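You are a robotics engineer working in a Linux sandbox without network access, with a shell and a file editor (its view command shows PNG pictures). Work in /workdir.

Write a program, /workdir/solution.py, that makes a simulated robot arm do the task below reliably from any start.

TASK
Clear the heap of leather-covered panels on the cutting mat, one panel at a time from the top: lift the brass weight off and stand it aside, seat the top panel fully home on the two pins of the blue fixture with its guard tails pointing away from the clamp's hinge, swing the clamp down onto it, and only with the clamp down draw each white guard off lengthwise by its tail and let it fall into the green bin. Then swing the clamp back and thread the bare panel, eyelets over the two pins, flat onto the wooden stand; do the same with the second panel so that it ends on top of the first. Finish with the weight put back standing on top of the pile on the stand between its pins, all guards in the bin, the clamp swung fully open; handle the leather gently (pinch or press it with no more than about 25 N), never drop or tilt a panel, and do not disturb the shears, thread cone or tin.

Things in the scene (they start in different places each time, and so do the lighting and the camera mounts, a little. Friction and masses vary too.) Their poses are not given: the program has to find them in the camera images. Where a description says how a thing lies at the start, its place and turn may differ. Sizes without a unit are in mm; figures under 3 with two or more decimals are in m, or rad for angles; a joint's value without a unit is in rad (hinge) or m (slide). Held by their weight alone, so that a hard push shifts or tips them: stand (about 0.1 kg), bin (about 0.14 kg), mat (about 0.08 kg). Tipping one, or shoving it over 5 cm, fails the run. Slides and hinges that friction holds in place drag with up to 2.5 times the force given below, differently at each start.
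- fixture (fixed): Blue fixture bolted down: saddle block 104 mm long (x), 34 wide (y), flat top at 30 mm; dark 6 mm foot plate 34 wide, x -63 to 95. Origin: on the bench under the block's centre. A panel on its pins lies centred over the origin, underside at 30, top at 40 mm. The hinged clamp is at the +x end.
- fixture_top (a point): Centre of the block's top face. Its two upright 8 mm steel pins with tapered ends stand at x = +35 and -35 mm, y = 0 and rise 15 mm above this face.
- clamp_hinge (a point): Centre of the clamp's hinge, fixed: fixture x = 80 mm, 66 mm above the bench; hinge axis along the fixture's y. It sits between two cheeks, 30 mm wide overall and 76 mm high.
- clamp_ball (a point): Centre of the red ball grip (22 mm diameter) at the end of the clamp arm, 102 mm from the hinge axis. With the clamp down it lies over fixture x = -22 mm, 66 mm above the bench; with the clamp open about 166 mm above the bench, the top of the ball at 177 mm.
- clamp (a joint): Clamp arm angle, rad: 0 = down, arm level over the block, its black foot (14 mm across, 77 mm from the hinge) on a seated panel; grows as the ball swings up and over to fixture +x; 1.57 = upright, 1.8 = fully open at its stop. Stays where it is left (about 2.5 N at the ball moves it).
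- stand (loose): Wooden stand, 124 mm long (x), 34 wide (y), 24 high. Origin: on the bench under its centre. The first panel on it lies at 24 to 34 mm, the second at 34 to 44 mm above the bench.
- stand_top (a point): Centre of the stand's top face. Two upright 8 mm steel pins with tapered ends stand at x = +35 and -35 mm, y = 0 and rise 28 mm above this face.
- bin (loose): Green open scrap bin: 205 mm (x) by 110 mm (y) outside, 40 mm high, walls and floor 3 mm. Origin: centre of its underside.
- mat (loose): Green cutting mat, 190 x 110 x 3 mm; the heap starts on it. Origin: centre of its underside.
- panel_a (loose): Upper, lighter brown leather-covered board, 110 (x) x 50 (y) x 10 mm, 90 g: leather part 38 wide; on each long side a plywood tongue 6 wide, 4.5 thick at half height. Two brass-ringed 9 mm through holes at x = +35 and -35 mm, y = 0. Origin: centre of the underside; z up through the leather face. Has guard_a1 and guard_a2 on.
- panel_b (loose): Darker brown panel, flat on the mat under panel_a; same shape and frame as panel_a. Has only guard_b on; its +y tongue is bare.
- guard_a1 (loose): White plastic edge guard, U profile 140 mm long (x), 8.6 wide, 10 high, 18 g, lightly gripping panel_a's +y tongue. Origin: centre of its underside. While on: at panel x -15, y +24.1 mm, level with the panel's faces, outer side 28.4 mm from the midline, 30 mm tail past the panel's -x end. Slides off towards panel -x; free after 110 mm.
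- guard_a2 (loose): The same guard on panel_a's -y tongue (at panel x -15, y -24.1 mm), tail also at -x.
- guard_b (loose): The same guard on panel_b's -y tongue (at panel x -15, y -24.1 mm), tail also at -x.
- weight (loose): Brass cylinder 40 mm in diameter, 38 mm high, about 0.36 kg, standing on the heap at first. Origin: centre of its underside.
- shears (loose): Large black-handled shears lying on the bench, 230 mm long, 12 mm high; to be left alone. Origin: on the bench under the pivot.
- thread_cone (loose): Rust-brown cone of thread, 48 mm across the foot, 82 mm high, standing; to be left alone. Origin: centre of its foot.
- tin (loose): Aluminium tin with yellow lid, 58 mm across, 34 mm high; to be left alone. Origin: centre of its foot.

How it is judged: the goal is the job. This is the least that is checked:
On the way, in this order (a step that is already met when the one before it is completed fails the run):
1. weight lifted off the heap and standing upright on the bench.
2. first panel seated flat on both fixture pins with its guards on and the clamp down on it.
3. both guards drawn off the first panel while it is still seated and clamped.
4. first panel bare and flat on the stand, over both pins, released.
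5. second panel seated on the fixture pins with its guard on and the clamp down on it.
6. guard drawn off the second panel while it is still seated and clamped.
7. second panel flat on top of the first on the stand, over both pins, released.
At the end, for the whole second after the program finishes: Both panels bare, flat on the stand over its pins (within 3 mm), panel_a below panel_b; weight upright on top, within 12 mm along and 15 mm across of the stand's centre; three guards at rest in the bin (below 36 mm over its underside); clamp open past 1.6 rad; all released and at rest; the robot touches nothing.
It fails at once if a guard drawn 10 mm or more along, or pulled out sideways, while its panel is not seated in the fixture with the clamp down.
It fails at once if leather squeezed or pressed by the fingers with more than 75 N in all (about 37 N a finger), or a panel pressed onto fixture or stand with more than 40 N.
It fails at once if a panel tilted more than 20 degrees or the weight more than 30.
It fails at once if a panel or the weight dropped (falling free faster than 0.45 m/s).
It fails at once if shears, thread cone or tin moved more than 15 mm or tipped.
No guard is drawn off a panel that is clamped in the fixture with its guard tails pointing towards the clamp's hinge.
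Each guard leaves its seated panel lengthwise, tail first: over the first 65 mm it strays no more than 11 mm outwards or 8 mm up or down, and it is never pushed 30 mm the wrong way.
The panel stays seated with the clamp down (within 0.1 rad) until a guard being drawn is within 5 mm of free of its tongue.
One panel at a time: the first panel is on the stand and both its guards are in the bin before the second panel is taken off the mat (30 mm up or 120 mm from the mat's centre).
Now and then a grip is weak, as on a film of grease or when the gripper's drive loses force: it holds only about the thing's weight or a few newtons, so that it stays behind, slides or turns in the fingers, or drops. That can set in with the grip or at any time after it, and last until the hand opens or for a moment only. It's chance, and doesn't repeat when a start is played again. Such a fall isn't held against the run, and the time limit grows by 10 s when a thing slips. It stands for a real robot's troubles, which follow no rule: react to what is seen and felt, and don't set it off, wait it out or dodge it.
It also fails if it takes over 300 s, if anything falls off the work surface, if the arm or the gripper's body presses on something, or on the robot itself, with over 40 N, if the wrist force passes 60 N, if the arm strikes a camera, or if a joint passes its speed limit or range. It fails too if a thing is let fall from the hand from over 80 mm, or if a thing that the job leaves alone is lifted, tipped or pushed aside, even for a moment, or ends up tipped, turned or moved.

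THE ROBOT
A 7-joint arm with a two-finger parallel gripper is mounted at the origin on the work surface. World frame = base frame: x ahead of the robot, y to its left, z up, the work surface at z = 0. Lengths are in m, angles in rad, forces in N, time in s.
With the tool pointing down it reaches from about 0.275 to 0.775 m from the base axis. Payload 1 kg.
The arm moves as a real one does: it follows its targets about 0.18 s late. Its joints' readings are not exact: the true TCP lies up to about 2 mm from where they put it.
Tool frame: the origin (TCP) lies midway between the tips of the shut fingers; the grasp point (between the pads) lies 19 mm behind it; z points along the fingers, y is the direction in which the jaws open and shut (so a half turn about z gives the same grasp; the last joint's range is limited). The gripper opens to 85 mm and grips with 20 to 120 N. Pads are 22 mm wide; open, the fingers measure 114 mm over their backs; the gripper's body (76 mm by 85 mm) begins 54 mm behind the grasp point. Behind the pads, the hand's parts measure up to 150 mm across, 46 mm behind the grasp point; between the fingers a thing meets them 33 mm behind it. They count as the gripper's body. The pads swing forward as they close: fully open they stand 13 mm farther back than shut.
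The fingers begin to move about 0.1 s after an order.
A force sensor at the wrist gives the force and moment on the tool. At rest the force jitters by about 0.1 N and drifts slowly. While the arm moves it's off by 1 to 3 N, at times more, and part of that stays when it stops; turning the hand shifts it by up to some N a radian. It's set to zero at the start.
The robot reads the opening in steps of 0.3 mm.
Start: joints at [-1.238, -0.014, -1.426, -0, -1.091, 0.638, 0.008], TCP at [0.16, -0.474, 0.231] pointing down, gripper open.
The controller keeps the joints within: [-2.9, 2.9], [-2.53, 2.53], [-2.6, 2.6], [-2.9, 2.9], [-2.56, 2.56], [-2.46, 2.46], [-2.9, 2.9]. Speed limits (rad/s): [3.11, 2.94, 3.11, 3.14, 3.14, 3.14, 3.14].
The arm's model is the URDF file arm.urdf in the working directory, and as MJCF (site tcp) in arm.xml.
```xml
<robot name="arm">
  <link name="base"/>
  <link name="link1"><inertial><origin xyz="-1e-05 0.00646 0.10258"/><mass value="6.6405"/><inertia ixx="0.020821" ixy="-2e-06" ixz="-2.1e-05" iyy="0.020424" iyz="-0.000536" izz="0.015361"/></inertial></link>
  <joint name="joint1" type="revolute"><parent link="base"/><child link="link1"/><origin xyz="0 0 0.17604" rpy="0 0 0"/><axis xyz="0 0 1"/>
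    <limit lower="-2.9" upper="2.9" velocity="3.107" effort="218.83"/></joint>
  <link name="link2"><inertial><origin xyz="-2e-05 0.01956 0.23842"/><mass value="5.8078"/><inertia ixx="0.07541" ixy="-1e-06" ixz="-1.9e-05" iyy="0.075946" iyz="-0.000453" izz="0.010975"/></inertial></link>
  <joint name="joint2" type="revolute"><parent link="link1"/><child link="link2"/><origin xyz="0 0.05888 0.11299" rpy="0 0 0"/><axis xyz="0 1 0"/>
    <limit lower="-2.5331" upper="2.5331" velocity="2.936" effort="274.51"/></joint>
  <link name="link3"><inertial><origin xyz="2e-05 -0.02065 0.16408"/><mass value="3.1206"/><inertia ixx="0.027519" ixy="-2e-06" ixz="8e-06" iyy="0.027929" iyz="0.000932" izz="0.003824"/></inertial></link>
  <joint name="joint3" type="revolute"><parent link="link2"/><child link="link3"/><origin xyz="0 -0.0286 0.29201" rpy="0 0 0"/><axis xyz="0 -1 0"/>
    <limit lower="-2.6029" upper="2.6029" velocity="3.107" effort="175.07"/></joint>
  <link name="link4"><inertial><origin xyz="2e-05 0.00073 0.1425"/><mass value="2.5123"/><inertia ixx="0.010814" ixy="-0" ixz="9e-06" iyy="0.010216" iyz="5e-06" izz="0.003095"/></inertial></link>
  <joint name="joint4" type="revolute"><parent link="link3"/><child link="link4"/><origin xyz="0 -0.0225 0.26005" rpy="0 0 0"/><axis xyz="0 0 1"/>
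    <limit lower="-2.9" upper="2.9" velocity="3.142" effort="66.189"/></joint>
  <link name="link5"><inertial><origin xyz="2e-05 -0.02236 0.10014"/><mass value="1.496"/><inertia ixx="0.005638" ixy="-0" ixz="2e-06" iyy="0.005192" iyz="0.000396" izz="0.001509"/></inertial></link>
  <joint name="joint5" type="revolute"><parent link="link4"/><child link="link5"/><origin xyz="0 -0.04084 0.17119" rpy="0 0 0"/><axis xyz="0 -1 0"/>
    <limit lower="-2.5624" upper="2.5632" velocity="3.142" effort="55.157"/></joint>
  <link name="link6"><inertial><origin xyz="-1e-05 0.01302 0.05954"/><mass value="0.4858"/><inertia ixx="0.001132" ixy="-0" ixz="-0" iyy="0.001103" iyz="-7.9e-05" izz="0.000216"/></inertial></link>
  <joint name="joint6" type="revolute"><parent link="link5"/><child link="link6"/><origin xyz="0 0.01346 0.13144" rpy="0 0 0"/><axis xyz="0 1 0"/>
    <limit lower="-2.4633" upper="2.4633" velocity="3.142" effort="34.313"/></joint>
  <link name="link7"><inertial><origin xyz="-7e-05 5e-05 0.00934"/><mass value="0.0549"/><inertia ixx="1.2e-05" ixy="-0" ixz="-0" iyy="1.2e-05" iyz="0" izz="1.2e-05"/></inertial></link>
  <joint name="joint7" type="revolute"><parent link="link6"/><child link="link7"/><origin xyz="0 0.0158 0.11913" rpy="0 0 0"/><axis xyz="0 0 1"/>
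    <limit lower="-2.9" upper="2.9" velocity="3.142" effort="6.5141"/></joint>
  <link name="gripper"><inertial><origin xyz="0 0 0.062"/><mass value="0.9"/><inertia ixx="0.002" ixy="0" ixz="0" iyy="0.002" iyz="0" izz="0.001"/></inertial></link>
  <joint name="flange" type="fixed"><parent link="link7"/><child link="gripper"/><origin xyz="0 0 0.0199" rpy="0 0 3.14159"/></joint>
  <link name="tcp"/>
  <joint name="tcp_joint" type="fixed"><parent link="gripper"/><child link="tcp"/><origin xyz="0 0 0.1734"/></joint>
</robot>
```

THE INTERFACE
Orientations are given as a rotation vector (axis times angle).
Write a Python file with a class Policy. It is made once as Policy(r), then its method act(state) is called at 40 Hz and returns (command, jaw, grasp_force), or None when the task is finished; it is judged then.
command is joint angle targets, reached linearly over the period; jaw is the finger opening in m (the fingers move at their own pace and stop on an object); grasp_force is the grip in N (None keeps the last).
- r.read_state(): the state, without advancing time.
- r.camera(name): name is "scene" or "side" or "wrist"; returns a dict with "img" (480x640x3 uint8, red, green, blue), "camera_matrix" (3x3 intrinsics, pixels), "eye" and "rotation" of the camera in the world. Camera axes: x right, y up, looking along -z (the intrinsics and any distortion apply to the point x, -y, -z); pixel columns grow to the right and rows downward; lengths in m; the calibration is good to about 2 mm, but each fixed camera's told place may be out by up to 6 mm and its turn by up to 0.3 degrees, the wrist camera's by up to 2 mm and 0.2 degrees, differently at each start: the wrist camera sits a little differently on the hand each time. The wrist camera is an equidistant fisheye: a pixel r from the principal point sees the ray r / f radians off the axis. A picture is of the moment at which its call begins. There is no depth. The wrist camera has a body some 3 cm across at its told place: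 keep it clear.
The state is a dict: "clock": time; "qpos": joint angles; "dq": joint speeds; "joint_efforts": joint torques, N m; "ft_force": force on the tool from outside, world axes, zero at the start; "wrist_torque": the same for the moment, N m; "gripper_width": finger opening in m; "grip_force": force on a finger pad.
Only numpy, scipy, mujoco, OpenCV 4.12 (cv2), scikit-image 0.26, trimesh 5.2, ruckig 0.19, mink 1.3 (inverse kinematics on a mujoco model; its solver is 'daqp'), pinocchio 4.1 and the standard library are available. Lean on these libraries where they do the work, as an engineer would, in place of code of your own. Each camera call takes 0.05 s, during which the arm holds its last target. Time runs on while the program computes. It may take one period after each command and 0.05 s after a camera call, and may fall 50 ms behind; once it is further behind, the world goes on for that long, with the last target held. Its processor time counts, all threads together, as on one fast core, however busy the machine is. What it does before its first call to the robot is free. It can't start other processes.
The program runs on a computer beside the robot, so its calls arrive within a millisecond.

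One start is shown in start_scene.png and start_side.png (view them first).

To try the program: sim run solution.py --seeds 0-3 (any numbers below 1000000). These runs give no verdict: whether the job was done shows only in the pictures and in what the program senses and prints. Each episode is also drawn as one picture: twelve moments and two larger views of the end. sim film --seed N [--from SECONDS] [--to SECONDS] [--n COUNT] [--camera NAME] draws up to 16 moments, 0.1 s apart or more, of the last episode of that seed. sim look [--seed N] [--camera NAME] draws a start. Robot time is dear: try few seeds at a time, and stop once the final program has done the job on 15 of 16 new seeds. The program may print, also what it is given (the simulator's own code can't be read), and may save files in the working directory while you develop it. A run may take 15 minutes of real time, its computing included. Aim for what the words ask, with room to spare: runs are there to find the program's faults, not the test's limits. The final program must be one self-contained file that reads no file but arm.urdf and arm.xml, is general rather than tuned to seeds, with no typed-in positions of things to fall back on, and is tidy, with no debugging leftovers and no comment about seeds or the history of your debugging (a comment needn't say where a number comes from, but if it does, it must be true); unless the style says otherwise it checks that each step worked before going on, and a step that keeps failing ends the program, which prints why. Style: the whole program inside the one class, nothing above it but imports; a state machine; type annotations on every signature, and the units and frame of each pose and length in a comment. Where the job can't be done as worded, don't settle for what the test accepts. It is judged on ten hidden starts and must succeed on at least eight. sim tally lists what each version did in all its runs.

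View /workdir/start_scene.png

View /workdir/start_side.png

```bash
cd /workdir; ls -la; cat arm.xml; sim --help; nproc; python -V
```

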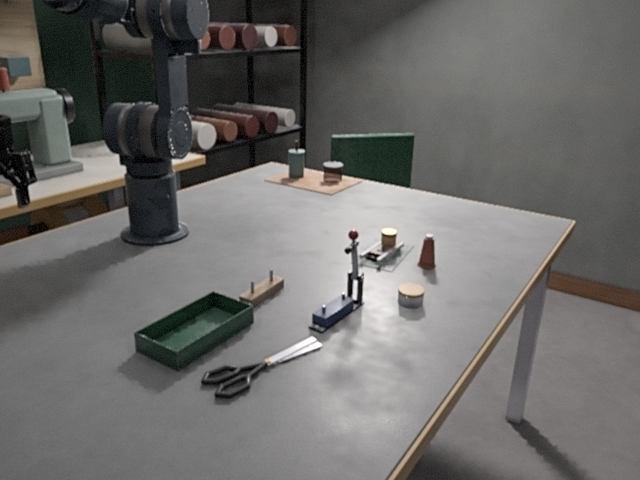

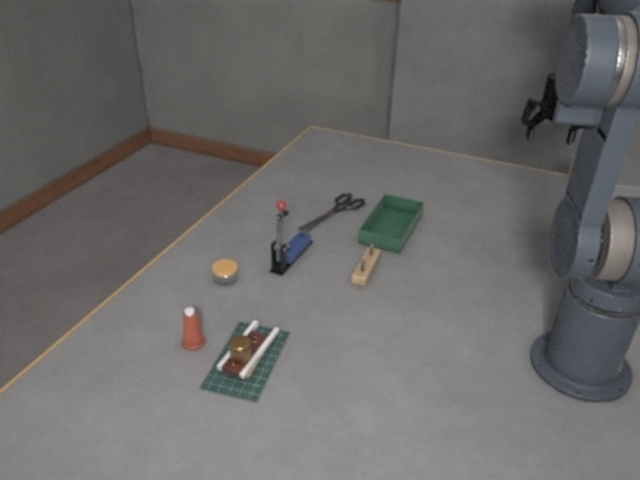

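```text
total 784
drwxr-xr-x  3 agent agent   4096 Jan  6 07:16 .
drwxr-xr-x 23 root  root    4096 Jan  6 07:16 ..
-rw-r--r--  1 agent agent   3490 Jan  1  1970 arm.urdf
-rw-r--r--  1 agent agent   2422 Jan  1  1970 arm.xml
drwxr-xr-x  2 agent agent   4096 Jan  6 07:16 pics
-rw-r--r--  1 agent agent 414155 Jan  1  1970 start_scene.png
-rw-r--r--  1 agent agent 361208 Jan  1  1970 start_side.png
<mujoco model="arm">
  <compiler angle="radian" eulerseq="XYZ"/>
  <worldbody>
    <body name="link1" pos="0 0 0.17604" euler="0 0 0">
      <joint name="joint1" axis="0 0 1" range="-2.9 2.9" armature="6.94"/>
      <inertial pos="-1e-05 0.00646 0.10258" mass="6.6405" fullinertia="0.020821 0.020424 0.015361 -2e-06 -2.1e-05 -0.000536"/>
      <body name="link2" pos="0 0.05888 0.11299" euler="0 0 0">
        <joint name="joint2" axis="0 1 0" range="-2.5331 2.5331" armature="11.4"/>
        <inertial pos="-2e-05 0.01956 0.23842" mass="5.8078" fullinertia="0.07541 0.075946 0.010975 -1e-06 -1.9e-05 -0.000453"/>
        <body name="link3" pos="0 -0.0286 0.29201" euler="0 0 0">
          <joint name="joint3" axis="0 -1 0" range="-2.6029 2.6029" armature="6.5"/>
          <inertial pos="2e-05 -0.02065 0.16408" mass="3.1206" fullinertia="0.027519 0.027929 0.003824 -2e-06 8e-06 0.000932"/>
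          <body name="link4" pos="0 -0.0225 0.26005" euler="0 0 0">
            <joint name="joint4" axis="0 0 1" range="-2.9 2.9" armature="0.845"/>
            <inertial pos="2e-05 0.00073 0.1425" mass="2.5123" fullinertia="0.010814 0.010216 0.003095 -0 9e-06 5e-06"/>
            <body name="link5" pos="0 -0.04084 0.17119" euler="0 0 0">
              <joint name="joint5" axis="0 -1 0" range="-2.5624 2.5632" armature="0.418"/>
              <inertial pos="2e-05 -0.02236 0.10014" mass="1.496" fullinertia="0.005638 0.005192 0.001509 -0 2e-06 0.000396"/>
              <body name="link6" pos="0 0.01346 0.13144" euler="0 0 0">
                <joint name="joint6" axis="0 1 0" range="-2.4633 2.4633" armature="0.24"/>
                <inertial pos="-1e-05 0.01302 0.05954" mass="0.4858" fullinertia="0.001132 0.001103 0.000216 -0 -0 -7.9e-05"/>
                <body name="link7" pos="0 0.0158 0.11913" euler="0 0 0">
                  <joint name="joint7" axis="0 0 1" range="-2.9 2.9" armature="0.0121"/>
                  <inertial pos="-7e-05 5e-05 0.00934" mass="0.0549" fullinertia="1.2e-05 1.2e-05 1.2e-05 -0 -0 0"/>
                  <body name="gripper" pos="0 0 0.0199" euler="0 0 3.14159">
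                    <inertial pos="0 0 0.062" mass="0.9" diaginertia="0.002 0.002 0.001"/>
                    <site name="tcp" pos="0 0 0.1734"/>
                  </body>
                </body>
              </body>
            </body>
          </body>
        </body>
      </body>
    </body>
  </worldbody>
</mujoco>usage: sim [-h] {run,look,film,tally} ...

positional arguments:
  {run,look,film,tally}

options:
  -h, --help            show this help message and exit
4
Python 3.13.15
```

```bash
cd /workdir; for c in run look film tally; do sim $c --help; done; sim tally; ls pics; sim look --seed 1; sim look --seed 1 --camera wrist; ls pics
```

```text
usage: sim run [-h] [--seeds SEEDS] [--film] program

positional arguments:
  program

options:
  -h, --help     show this help message and exit
  --seeds SEEDS
  --film
usage: sim look [-h] [--seed SEED] [--camera CAMERA]

options:
  -h, --help       show this help message and exit
  --seed SEED
  --camera CAMERA
usage: sim film [-h] [--seed SEED] [--from START] [--to STOP] [--n N]
                [--camera CAMERA]

options:
  -h, --help       show this help message and exit
  --seed SEED
  --from START
  --to STOP
  --n N
  --camera CAMERA
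usage: sim tally [-h] [program]

positional arguments:
  program

options:
  -h, --help  show this help message and exit
no runs yet
picture: /workdir/pics/look_1.png
picture: /workdir/pics/look_2.png
look_1.png
look_2.png
```

View /workdir/pics/look_1.png

View /workdir/pics/look_2.png

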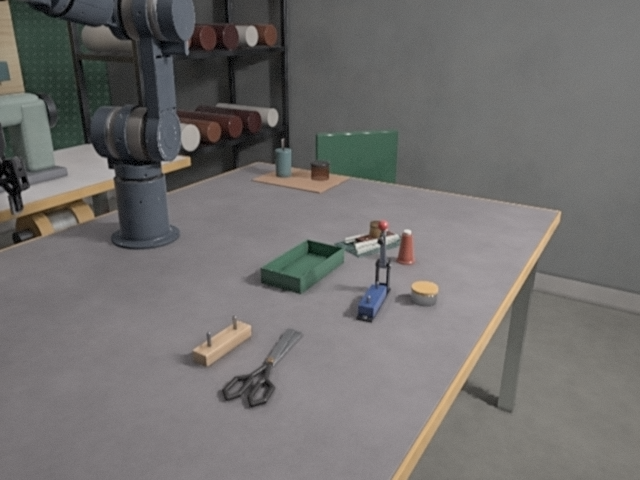

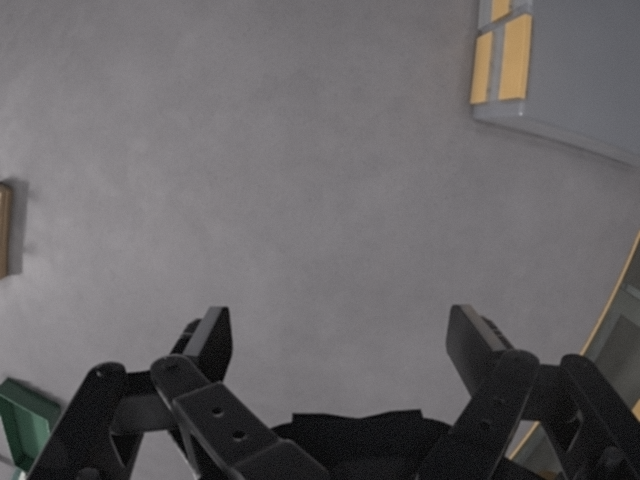

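```bash
cd /workdir; for s in 2 3 4 5 6 7 8 9 10 11 12 13; do sim look --seed $s --camera side; done; python -c "
import cv2,numpy as np
ims=[cv2.imread(f'pics/look_{i}.png')[120:480,80:560] for i in range(3,15)]
cv2.imwrite('m.png',np.vstack([np.hstack(ims[i*4:i*4+4]) for i in range(3)]))"
```

View /workdir/m.png

```text
picture: /workdir/pics/look_3.png
picture: /workdir/pics/look_4.png
picture: /workdir/pics/look_5.png
picture: /workdir/pics/look_6.png
picture: /workdir/pics/look_7.png
picture: /workdir/pics/look_8.png
picture: /workdir/pics/look_9.png
picture: /workdir/pics/look_10.png
picture: /workdir/pics/look_11.png
picture: /workdir/pics/look_12.png
picture: /workdir/pics/look_13.png
picture: /workdir/pics/look_14.png
```

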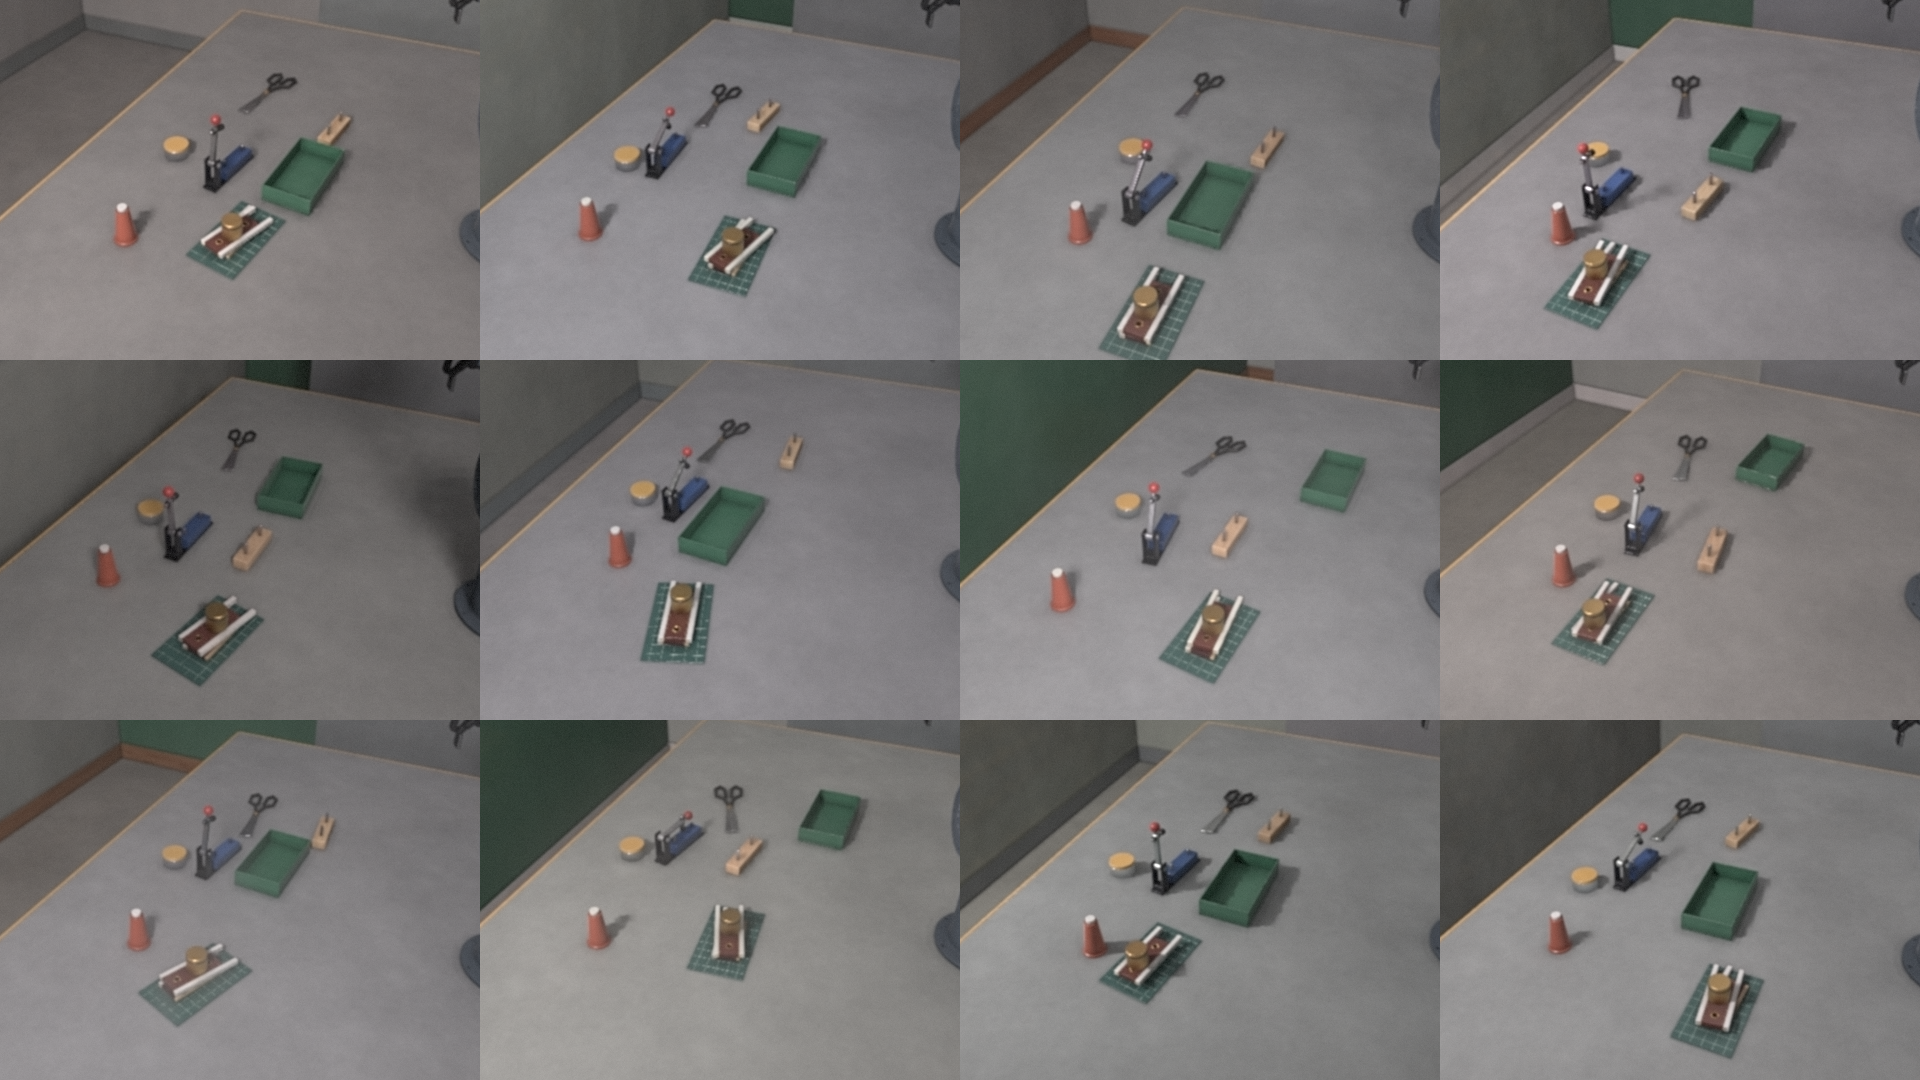

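```bash
mkdir -p /workdir/dev /workdir/data; cd /workdir; cat > dev/probe1.py <<'E'
import numpy as np, mujoco, mink, pickle, time, os
from scipy.spatial.transform import Rotation as R
class Policy:
    def __init__(s,r):
        s.r=r; s.m=mujoco.MjModel.from_xml_path('arm.xml'); s.c=mink.Configuration(s.m); s.d=mujoco.MjData(s.m)
        s.t=mink.FrameTask('tcp','site',1.0,0.5,lm_damping=0); s.p=mink.PostureTask(s.m,cost=[0,1e-3,1e-3,1e-1,1e-3,1e-3,0])
        s.g=s.run(); s.log=[]; s.jaw=.085; s.tr=[]
    def fk(s,q):
        s.d.qpos[:]=q; mujoco.mj_kinematics(s.m,s.d); return s.d.site_xpos[0].copy(), s.d.site_xmat[0].reshape(3,3).copy()
    def rot(s,yaw): return R.from_euler('z',yaw).as_matrix()@np.diag([1,-1,-1.])
    def ik(s,p,yaw):
        s.t.set_target(mink.SE3.from_rotation_and_translation(mink.SO3.from_matrix(s.rot(yaw)),p))
        for i in range(3):
            s.c.integrate_inplace(mink.solve_ik(s.c,[s.t,s.p],1.0,'daqp',damping=1e-9),1.0)
        return s.c.q.copy()
    def move(s,g,T):
        a=s.x.copy(); n=int(T*40)
        for i in range(1,n+1):
            u=i/n; u=u**3*(10-15*u+6*u*u); s.x=a+(np.array(g)-a)*u
            yield s.ik(s.x[:3],s.x[3])
        for i in range(20): yield s.c.q.copy()
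    def snap(s,n):
        c=s.r.camera(n); st=s.r.read_state(); p,Rm=s.fk(st['qpos']); c=dict(c); c.update(name=n,p=p,R=Rm,q=st['qpos'],x=s.x.copy()); s.log.append(c)
        if n=='wrist':
            Rc=np.array(c['rotation']); 
            if Rc.size==3: Rc=R.from_rotvec(Rc).as_matrix()
            print(np.round(Rm.T@(c['eye']-p),5), np.round(R.from_matrix(Rm.T@Rc).as_rotvec(),4), np.round(p-s.x[:3],5), np.round(st['qpos'],2), np.round(st['ft_force'],2))
    def run(s):
        q=np.array(s.st['qpos']); s.c.update(q); s.p.set_target(q); p,Rm=s.fk(q); print(p,Rm)
        s.x=np.r_[p,np.arctan2(Rm[1,0],Rm[0,0])]; print(s.x)
        for n in('scene','side','wrist'):
            s.snap(n); print({k:v for k,v in s.log[-1].items() if k!='img'})
        y0=s.x[3]
        yaw=np.pi/2 if abs(np.angle(np.exp(1j*(np.pi/2-(y0+1.24)))))<np.pi/2+.2 else -np.pi/2
        yaw=y0+np.angle(np.exp(1j*(yaw-y0-1.24)))+1.24
        for y in(-.3,-.1,.1,.3):
            yield from s.move([.5,y,.24,yaw],2.5 if y==-.3 else 1.2)
            s.snap('wrist')
        s.jaw=0.0
        yield from s.move([.5,.3,.24,yaw],.5); s.snap('wrist')
        pickle.dump((s.log,s.tr),open(f'data/p1_{len(os.listdir("data"))}.pkl','wb'))
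    def act(s,st):
        s.st=st; q=next(s.g,None)
        if q is not None: s.tr.append((st,q))
        return None if q is None else (q,s.jaw,20.)
E
sim run dev/probe1.py --seeds 0; ls data pics
```

```text
seed 0: ran (10.8 s)
  peaks (forces smoothed over 0.04 s; joint_speed as a share of its limit): {'wrist_N': 0.81, 'joint_speed': 0.47}
  printed:
    [ 0.15946981 -0.47353044  0.23068566] [[ 3.19123882e-01 -9.47712935e-01 -3.75161558e-04]
     [-9.47712101e-01 -3.19124099e-01  1.25797799e-03]
     [-1.31192511e-03 -4.59056719e-05 -9.99999138e-01]]
    [ 0.15946981 -0.47353044  0.23068566 -1.24599115]
    {'camera_matrix': array([[559.37946205,   0.        , 320.61986094],
           [  0.        , 559.37946205, 233.05832946],
           [  0.        ,   0.        ,   1.        ]]), 'eye': array([ 1.16189376, -0.97758536,  0.61574675]), 'rotation': array([1.13895508, 0.31813061, 0.48331097]), 'name': 'scene', 'p': array([ 0.15946998, -0.47352814,  0.23068451]), 'R': array([[ 3.19127386e-01, -9.47711754e-01, -3.78022017e-04],
           [-9.47710912e-01, -3.19127607e-01,  1.26411360e-03],
           [-1.31865258e-03, -4.51576788e-05, -9.99999130e-01]]), 'q': array([-1.23839842e+00, -1.37460594e-02, -1.42676364e+00,  5.58692017e-05,
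           -1.09149337e+00,  6.38399982e-01,  7.60052782e-03]), 'x': array([ 0.15946981, -0.47353044,  0.23068566, -1.24599115])}
    {'camera_matrix': array([[594.48310035,   0.        , 322.1526933 ],
           [  0.        , 594.48310035, 245.73404743],
           [  0.        ,   0.        ,   1.        ]]), 'eye': array([0.14535589, 0.97310592, 0.78792189]), 'rotation': array([ 0.26194231, -1.32243675, -2.41483304]), 'name': 'side', 'p': array([ 0.15947007, -0.47352861,  0.23068456]), 'R': array([[ 3.19126474e-01, -9.47712062e-01, -3.76544294e-04],
           [-9.47711222e-01, -3.19126692e-01,  1.26268847e-03],
           [-1.31683043e-03, -4.61020674e-05, -9.99999132e-01]]), 'q': array([-1.23839936e+00, -1.37465505e-02, -1.42676407e+00,  5.68116495e-05,
           -1.09149300e+00,  6.38398581e-01,  7.60069780e-03]), 'x': array([ 0.15946981, -0.47353044,  0.23068566, -1.24599115])}
    [ 0.07221 -0.01114 -0.14219] [2.0687 2.0685 0.2965] [-0.  0. -0.] [-1.24 -0.01 -1.43  0.   -1.09  0.64  0.01] [-0.02  0.09 -0.06]
    {'camera_matrix': array([[383.42344203,   0.        , 315.40573944],
           [  0.        , 383.42344203, 241.67957736],
           [  0.        ,   0.        ,   1.        ]]), 'eye': array([ 0.1931225 , -0.5385902 ,  0.37278345]), 'rotation': array([-0.06599935,  0.40203495, -2.79045247]), 'name': 'wrist', 'p': array([ 0.15946967, -0.47352913,  0.23068368]), 'R': array([[ 3.19127962e-01, -9.47711560e-01, -3.78955795e-04],
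           [-9.47710719e-01, -3.19128184e-01,  1.26335353e-03],
           [-1.31823022e-03, -4.40309688e-05, -9.99999130e-01]]), 'q': array([-1.23839868e+00, -1.37442105e-02, -1.42676384e+00,  5.47236863e-05,
           -1.09149108e+00,  6.38399799e-01,  7.59947880e-03]), 'x': array([ 0.15946981, -0.47353044,  0.23068566, -1.24599115])}
    [ 0.0722  -0.01117 -0.14222] [2.0685 2.0686 0.2965] [-9.e-05 -5.e-05  8.e-05] [-0.53  0.23 -1.17  0.   -0.98  0.77 -2.1 ] [-0.67 -1.68  0.01]
    [ 0.0721  -0.01112 -0.14216] [2.0685 2.0687 0.2966] [-1.0e-05 -3.4e-04 -5.0e-05] [-0.19  0.01 -1.38  0.   -1.08  0.66 -1.76] [-0.51 -1.47 -0.05]
    [ 0.07209 -0.01115 -0.14218] [2.0685 2.0687 0.2966] [-7.0e-05 -3.7e-04 -4.0e-05] [ 0.2   0.01 -1.38  0.   -1.08  0.66 -1.37] [-0.52 -1.51  0.06]
    [ 0.07209 -0.0111  -0.14226] [2.0685 2.0687 0.2964] [ 7.0e-05 -3.5e-04  1.4e-04] [ 0.55  0.23 -1.17  0.   -0.98  0.77 -1.02] [-0.6  -1.48  0.31]
    [ 0.07221 -0.01114 -0.14219] [2.0687 2.0685 0.2965] [-2.e-05  1.e-05 -0.e+00] [ 0.55  0.23 -1.17  0.   -0.98  0.77 -1.02] [-0.76 -1.65 -0.06]
seed 0 drawn, picture: /workdir/pics/film_1_0.png
1 run
data:
p1_0.pkl

pics:
film_1_0.png
look_1.png
look_10.png
look_11.png
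look_12.png
look_13.png
look_14.png
look_2.png
look_3.png
look_4.png
look_5.png
look_6.png
look_7.png
look_8.png
look_9.png
```

```bash
cd /workdir; python -c "
import pickle,cv2,numpy as np
log,tr=pickle.load(open('data/p1_0.pkl','rb'))
ims=[l['img'][...,::-1] for l in log]
cv2.imwrite('m.png',np.vstack([np.hstack(ims[3:6]),np.hstack([ims[6],ims[7],ims[1]])]))
for st,q in tr[100:220:3]: print(round(st['clock'],3),np.round(st['qpos']-q,4),np.round(st['ft_force'],2),st['gripper_width'])
for st,q in tr[-42:]: print(round(st['clock'],3),st['gripper_width'],st['grip_force'],np.round(st['wrist_torque'],3))
"
```

View /workdir/m.png

```text
2.65 [-0.003  -0.01   -0.006   0.0001 -0.0041 -0.0051  0.0148] [-0.23 -1.44 -0.05] 0.084882
2.725 [-0.0015 -0.0064 -0.0034  0.0001 -0.0024 -0.0032  0.0071] [-0.54 -1.35 -0.62] 0.084882
2.8 [-0.001  -0.0039 -0.0021  0.0001 -0.0015 -0.002   0.0033] [-0.39 -1.55 -0.26] 0.084882
2.875 [-0.0007 -0.0024 -0.0015  0.0001 -0.001  -0.0013  0.0014] [-0.62 -1.7  -0.25] 0.084882
2.95 [-0.0006 -0.0015 -0.001   0.0001 -0.0007 -0.0009  0.0006] [-0.63 -1.52 -0.1 ] 0.084882
3.025 [-0.0005 -0.001  -0.0007  0.0001 -0.0005 -0.0006  0.0003] [-0.59 -1.55  0.08] 0.084882
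3.1 [-0.0003 -0.0007 -0.0004  0.0001 -0.0003 -0.0004  0.0001] [-0.51 -1.35 -0.05] 0.084882
3.225 [-0.0004 -0.0001  0.      0.0001 -0.0001 -0.0001 -0.0002] [-0.46 -1.69 -0.08] 0.084882
3.3 [-0.0029  0.0028  0.0029  0.0001  0.0014  0.0014 -0.0028] [-0.54 -1.56 -0.13] 0.084882
3.375 [-0.0102  0.0107  0.0111  0.      0.0054  0.0057 -0.0105] [-0.83 -1.86 -0.14] 0.084882
3.45 [-0.0225  0.0248  0.0257  0.      0.0125  0.0133 -0.0238] [-0.92 -1.88  0.1 ] 0.084882
3.525 [-0.0382  0.0431  0.044   0.      0.022   0.0231 -0.0381] [-0.1  -2.28 -0.29] 0.084882
3.6 [-0.0552  0.0579  0.0577  0.      0.0277  0.0282 -0.0543] [-0.88 -2.3  -0.71] 0.084882
3.675 [-0.0716  0.0668  0.0653  0.      0.0314  0.032  -0.0703] [-1.14 -2.48 -0.22] 0.084882
3.75 [-0.0855  0.0702  0.0682  0.      0.0335  0.0337 -0.0846] [-0.63 -2.09 -0.39] 0.084882
3.825 [-0.0957  0.0695  0.0674  0.      0.0337  0.0333 -0.0953] [ 0.07 -2.22  0.17] 0.084882
3.9 [-0.1007  0.0646  0.0625  0.      0.0317  0.0306 -0.1008] [-0.35 -2.34 -0.88] 0.084882
3.975 [-9.920e-02  5.620e-02  5.400e-02  1.000e-04  2.790e-02  2.650e-02
 -1.002e-01] [-0.76 -1.81 -0.04] 0.084882
4.05 [-0.0911  0.0456  0.0435  0.0001  0.0231  0.0217 -0.0931] [-0.38 -1.52  0.11] 0.084882
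4.125 [-0.0771  0.0343  0.0326  0.0001  0.018   0.0169 -0.0801] [-0.57 -2.13 -0.26] 0.084882
4.2 [-0.0588  0.0238  0.0226  0.0001  0.0131  0.0124 -0.0629] [-0.08 -1.56  0.56] 0.084882
4.275 [-0.0389  0.0147  0.0141  0.0001  0.0089  0.0086 -0.0439] [-0.32 -1.07  0.49] 0.084882
4.35 [-0.0209  0.0078  0.0077  0.0001  0.0054  0.0054 -0.0261] [-0.56 -1.29 -0.37] 0.084882
4.425 [-0.0092  0.0037  0.0038  0.0001  0.0029  0.003  -0.0135] [-0.91 -0.97 -0.11] 0.084882
4.5 [-0.004   0.0019  0.002   0.0001  0.0016  0.0016 -0.0065] [-0.41 -1.28 -0.02] 0.084882
4.575 [-0.0024  0.0014  0.0013  0.0001  0.0009  0.0009 -0.003 ] [-0.59 -1.46 -0.1 ] 0.084882
4.65 [-0.002   0.0012  0.0009  0.0001  0.0005  0.0006 -0.0014] [-0.46 -1.46 -0.04] 0.084882
4.725 [-0.0017  0.001   0.0006  0.0001  0.0003  0.0003 -0.0006] [-0.44 -1.58 -0.07] 0.084882
4.8 [-0.0014  0.0007  0.0004  0.0001  0.0002  0.0002 -0.0003] [-0.52 -1.56 -0.12] 0.084882
4.875 [-0.001   0.0005  0.0003  0.0001  0.0001  0.0002 -0.0001] [-0.62 -1.74 -0.04] 0.084882
5.0 [-0.0014  0.0005  0.0004  0.0001  0.0002  0.0002 -0.0009] [-0.67 -1.56  0.08] 0.084882
5.075 [-0.0065  0.0019  0.0018  0.0001  0.0009  0.0008 -0.006 ] [-0.54 -1.8  -0.18] 0.084882
5.15 [-0.0181  0.0052  0.0048  0.      0.0024  0.002  -0.0173] [-1.02 -1.96 -0.26] 0.084882
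5.225 [-0.0354  0.0095  0.0088  0.      0.0043  0.0036 -0.0338] [-0.32 -2.39 -0.08] 0.084882
5.3 [-0.0558  0.0133  0.0122  0.      0.0061  0.005  -0.0535] [-0.2  -2.41 -0.34] 0.084882
5.375 [-0.0763  0.015   0.0137  0.      0.0069  0.0057 -0.0737] [-0.67 -2.05 -0.02] 0.084882
5.45 [-0.0943  0.0138  0.0125  0.      0.0064  0.0053 -0.092 ] [-0.87 -2.29  0.27] 0.084882
5.525 [-0.108   0.0095  0.0086  0.      0.0046  0.0038 -0.106 ] [-0.74 -2.47  0.65] 0.084882
5.6 [-0.1154  0.0029  0.0027  0.      0.0017  0.0014 -0.1139] [-0.81 -1.97  0.3 ] 0.084882
5.675 [-0.1154 -0.0044 -0.004   0.     -0.0016 -0.0012 -0.1148] [ 0.06 -1.69  0.59] 0.084882
8.35 0.084882 0.0 [-0.055  0.021  0.018]
8.375 0.084882 0.0 [-0.054  0.023  0.017]
8.4 0.084882 0.0 [-0.049  0.021  0.019]
8.475 0.084882 0.0 [-0.056  0.023  0.012]
8.5 0.084882 0.0 [-0.051  0.019  0.013]
8.525 0.084882 0.0 [-0.052  0.025  0.017]
8.55 0.084882 0.0 [-0.054  0.022  0.013]
8.575 0.082579 0.0 [-0.052  0.022  0.018]
8.6 0.079289 0.0 [-0.054  0.019  0.017]
8.625 0.075999 0.0 [-0.053  0.021  0.016]
8.65 0.072709 0.0 [-0.057  0.024  0.016]
8.675 0.069419 0.0 [-0.054  0.024  0.018]
8.7 0.0658 0.0 [-0.051  0.022  0.013]
8.725 0.06218099999999999 0.0 [-0.051  0.02   0.02 ]
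8.75 0.058561999999999996 0.0 [-0.052  0.023  0.015]
8.775 0.054943 0.0 [-0.055  0.018  0.017]
8.8 0.050995 0.0 [-0.059  0.024  0.014]
8.825 0.047375999999999995 0.0 [-0.052  0.02   0.017]
8.85 0.043427999999999994 0.0 [-0.054  0.025  0.016]
8.875 0.039479999999999994 0.0 [-0.049  0.022  0.018]
8.9 0.035531999999999994 0.0 [-0.051  0.023  0.015]
8.925 0.031584 0.0 [-0.052  0.025  0.018]
8.95 0.027635999999999997 0.0 [-0.053  0.021  0.022]
8.975 0.023687999999999997 0.0 [-0.053  0.02   0.015]
9.0 0.019739999999999997 0.0 [-0.052  0.02   0.016]
9.025 0.015792 0.0 [-0.051  0.016  0.019]
9.05 0.011843999999999999 0.0 [-0.053  0.022  0.016]
9.075 0.007896 0.0 [-0.059  0.019  0.012]
9.1 0.0042769999999999996 0.0 [-0.054  0.02   0.018]
9.125 0.000987 0.0 [-0.055  0.023  0.017]
9.15 0.000329 0.0 [-0.054  0.023  0.02 ]
9.175 0.0 0.0 [-0.049  0.021  0.014]
9.2 0.0 0.0 [-0.053  0.025  0.012]
9.225 0.0 0.0 [-0.047  0.02   0.02 ]
9.25 0.0 0.0 [-0.05   0.023  0.02 ]
9.275 0.0 0.0 [-0.058  0.021  0.024]
9.3 0.0 0.0 [-0.05   0.022  0.019]
9.325 0.0 0.0 [-0.049  0.019  0.018]
9.35 0.0 0.0 [-0.058  0.022  0.019]
9.375 0.0 0.0 [-0.05   0.023  0.016]
9.4 0.0 0.0 [-0.051  0.015  0.017]
9.425 0.0 0.0 [-0.049  0.02   0.015]
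```

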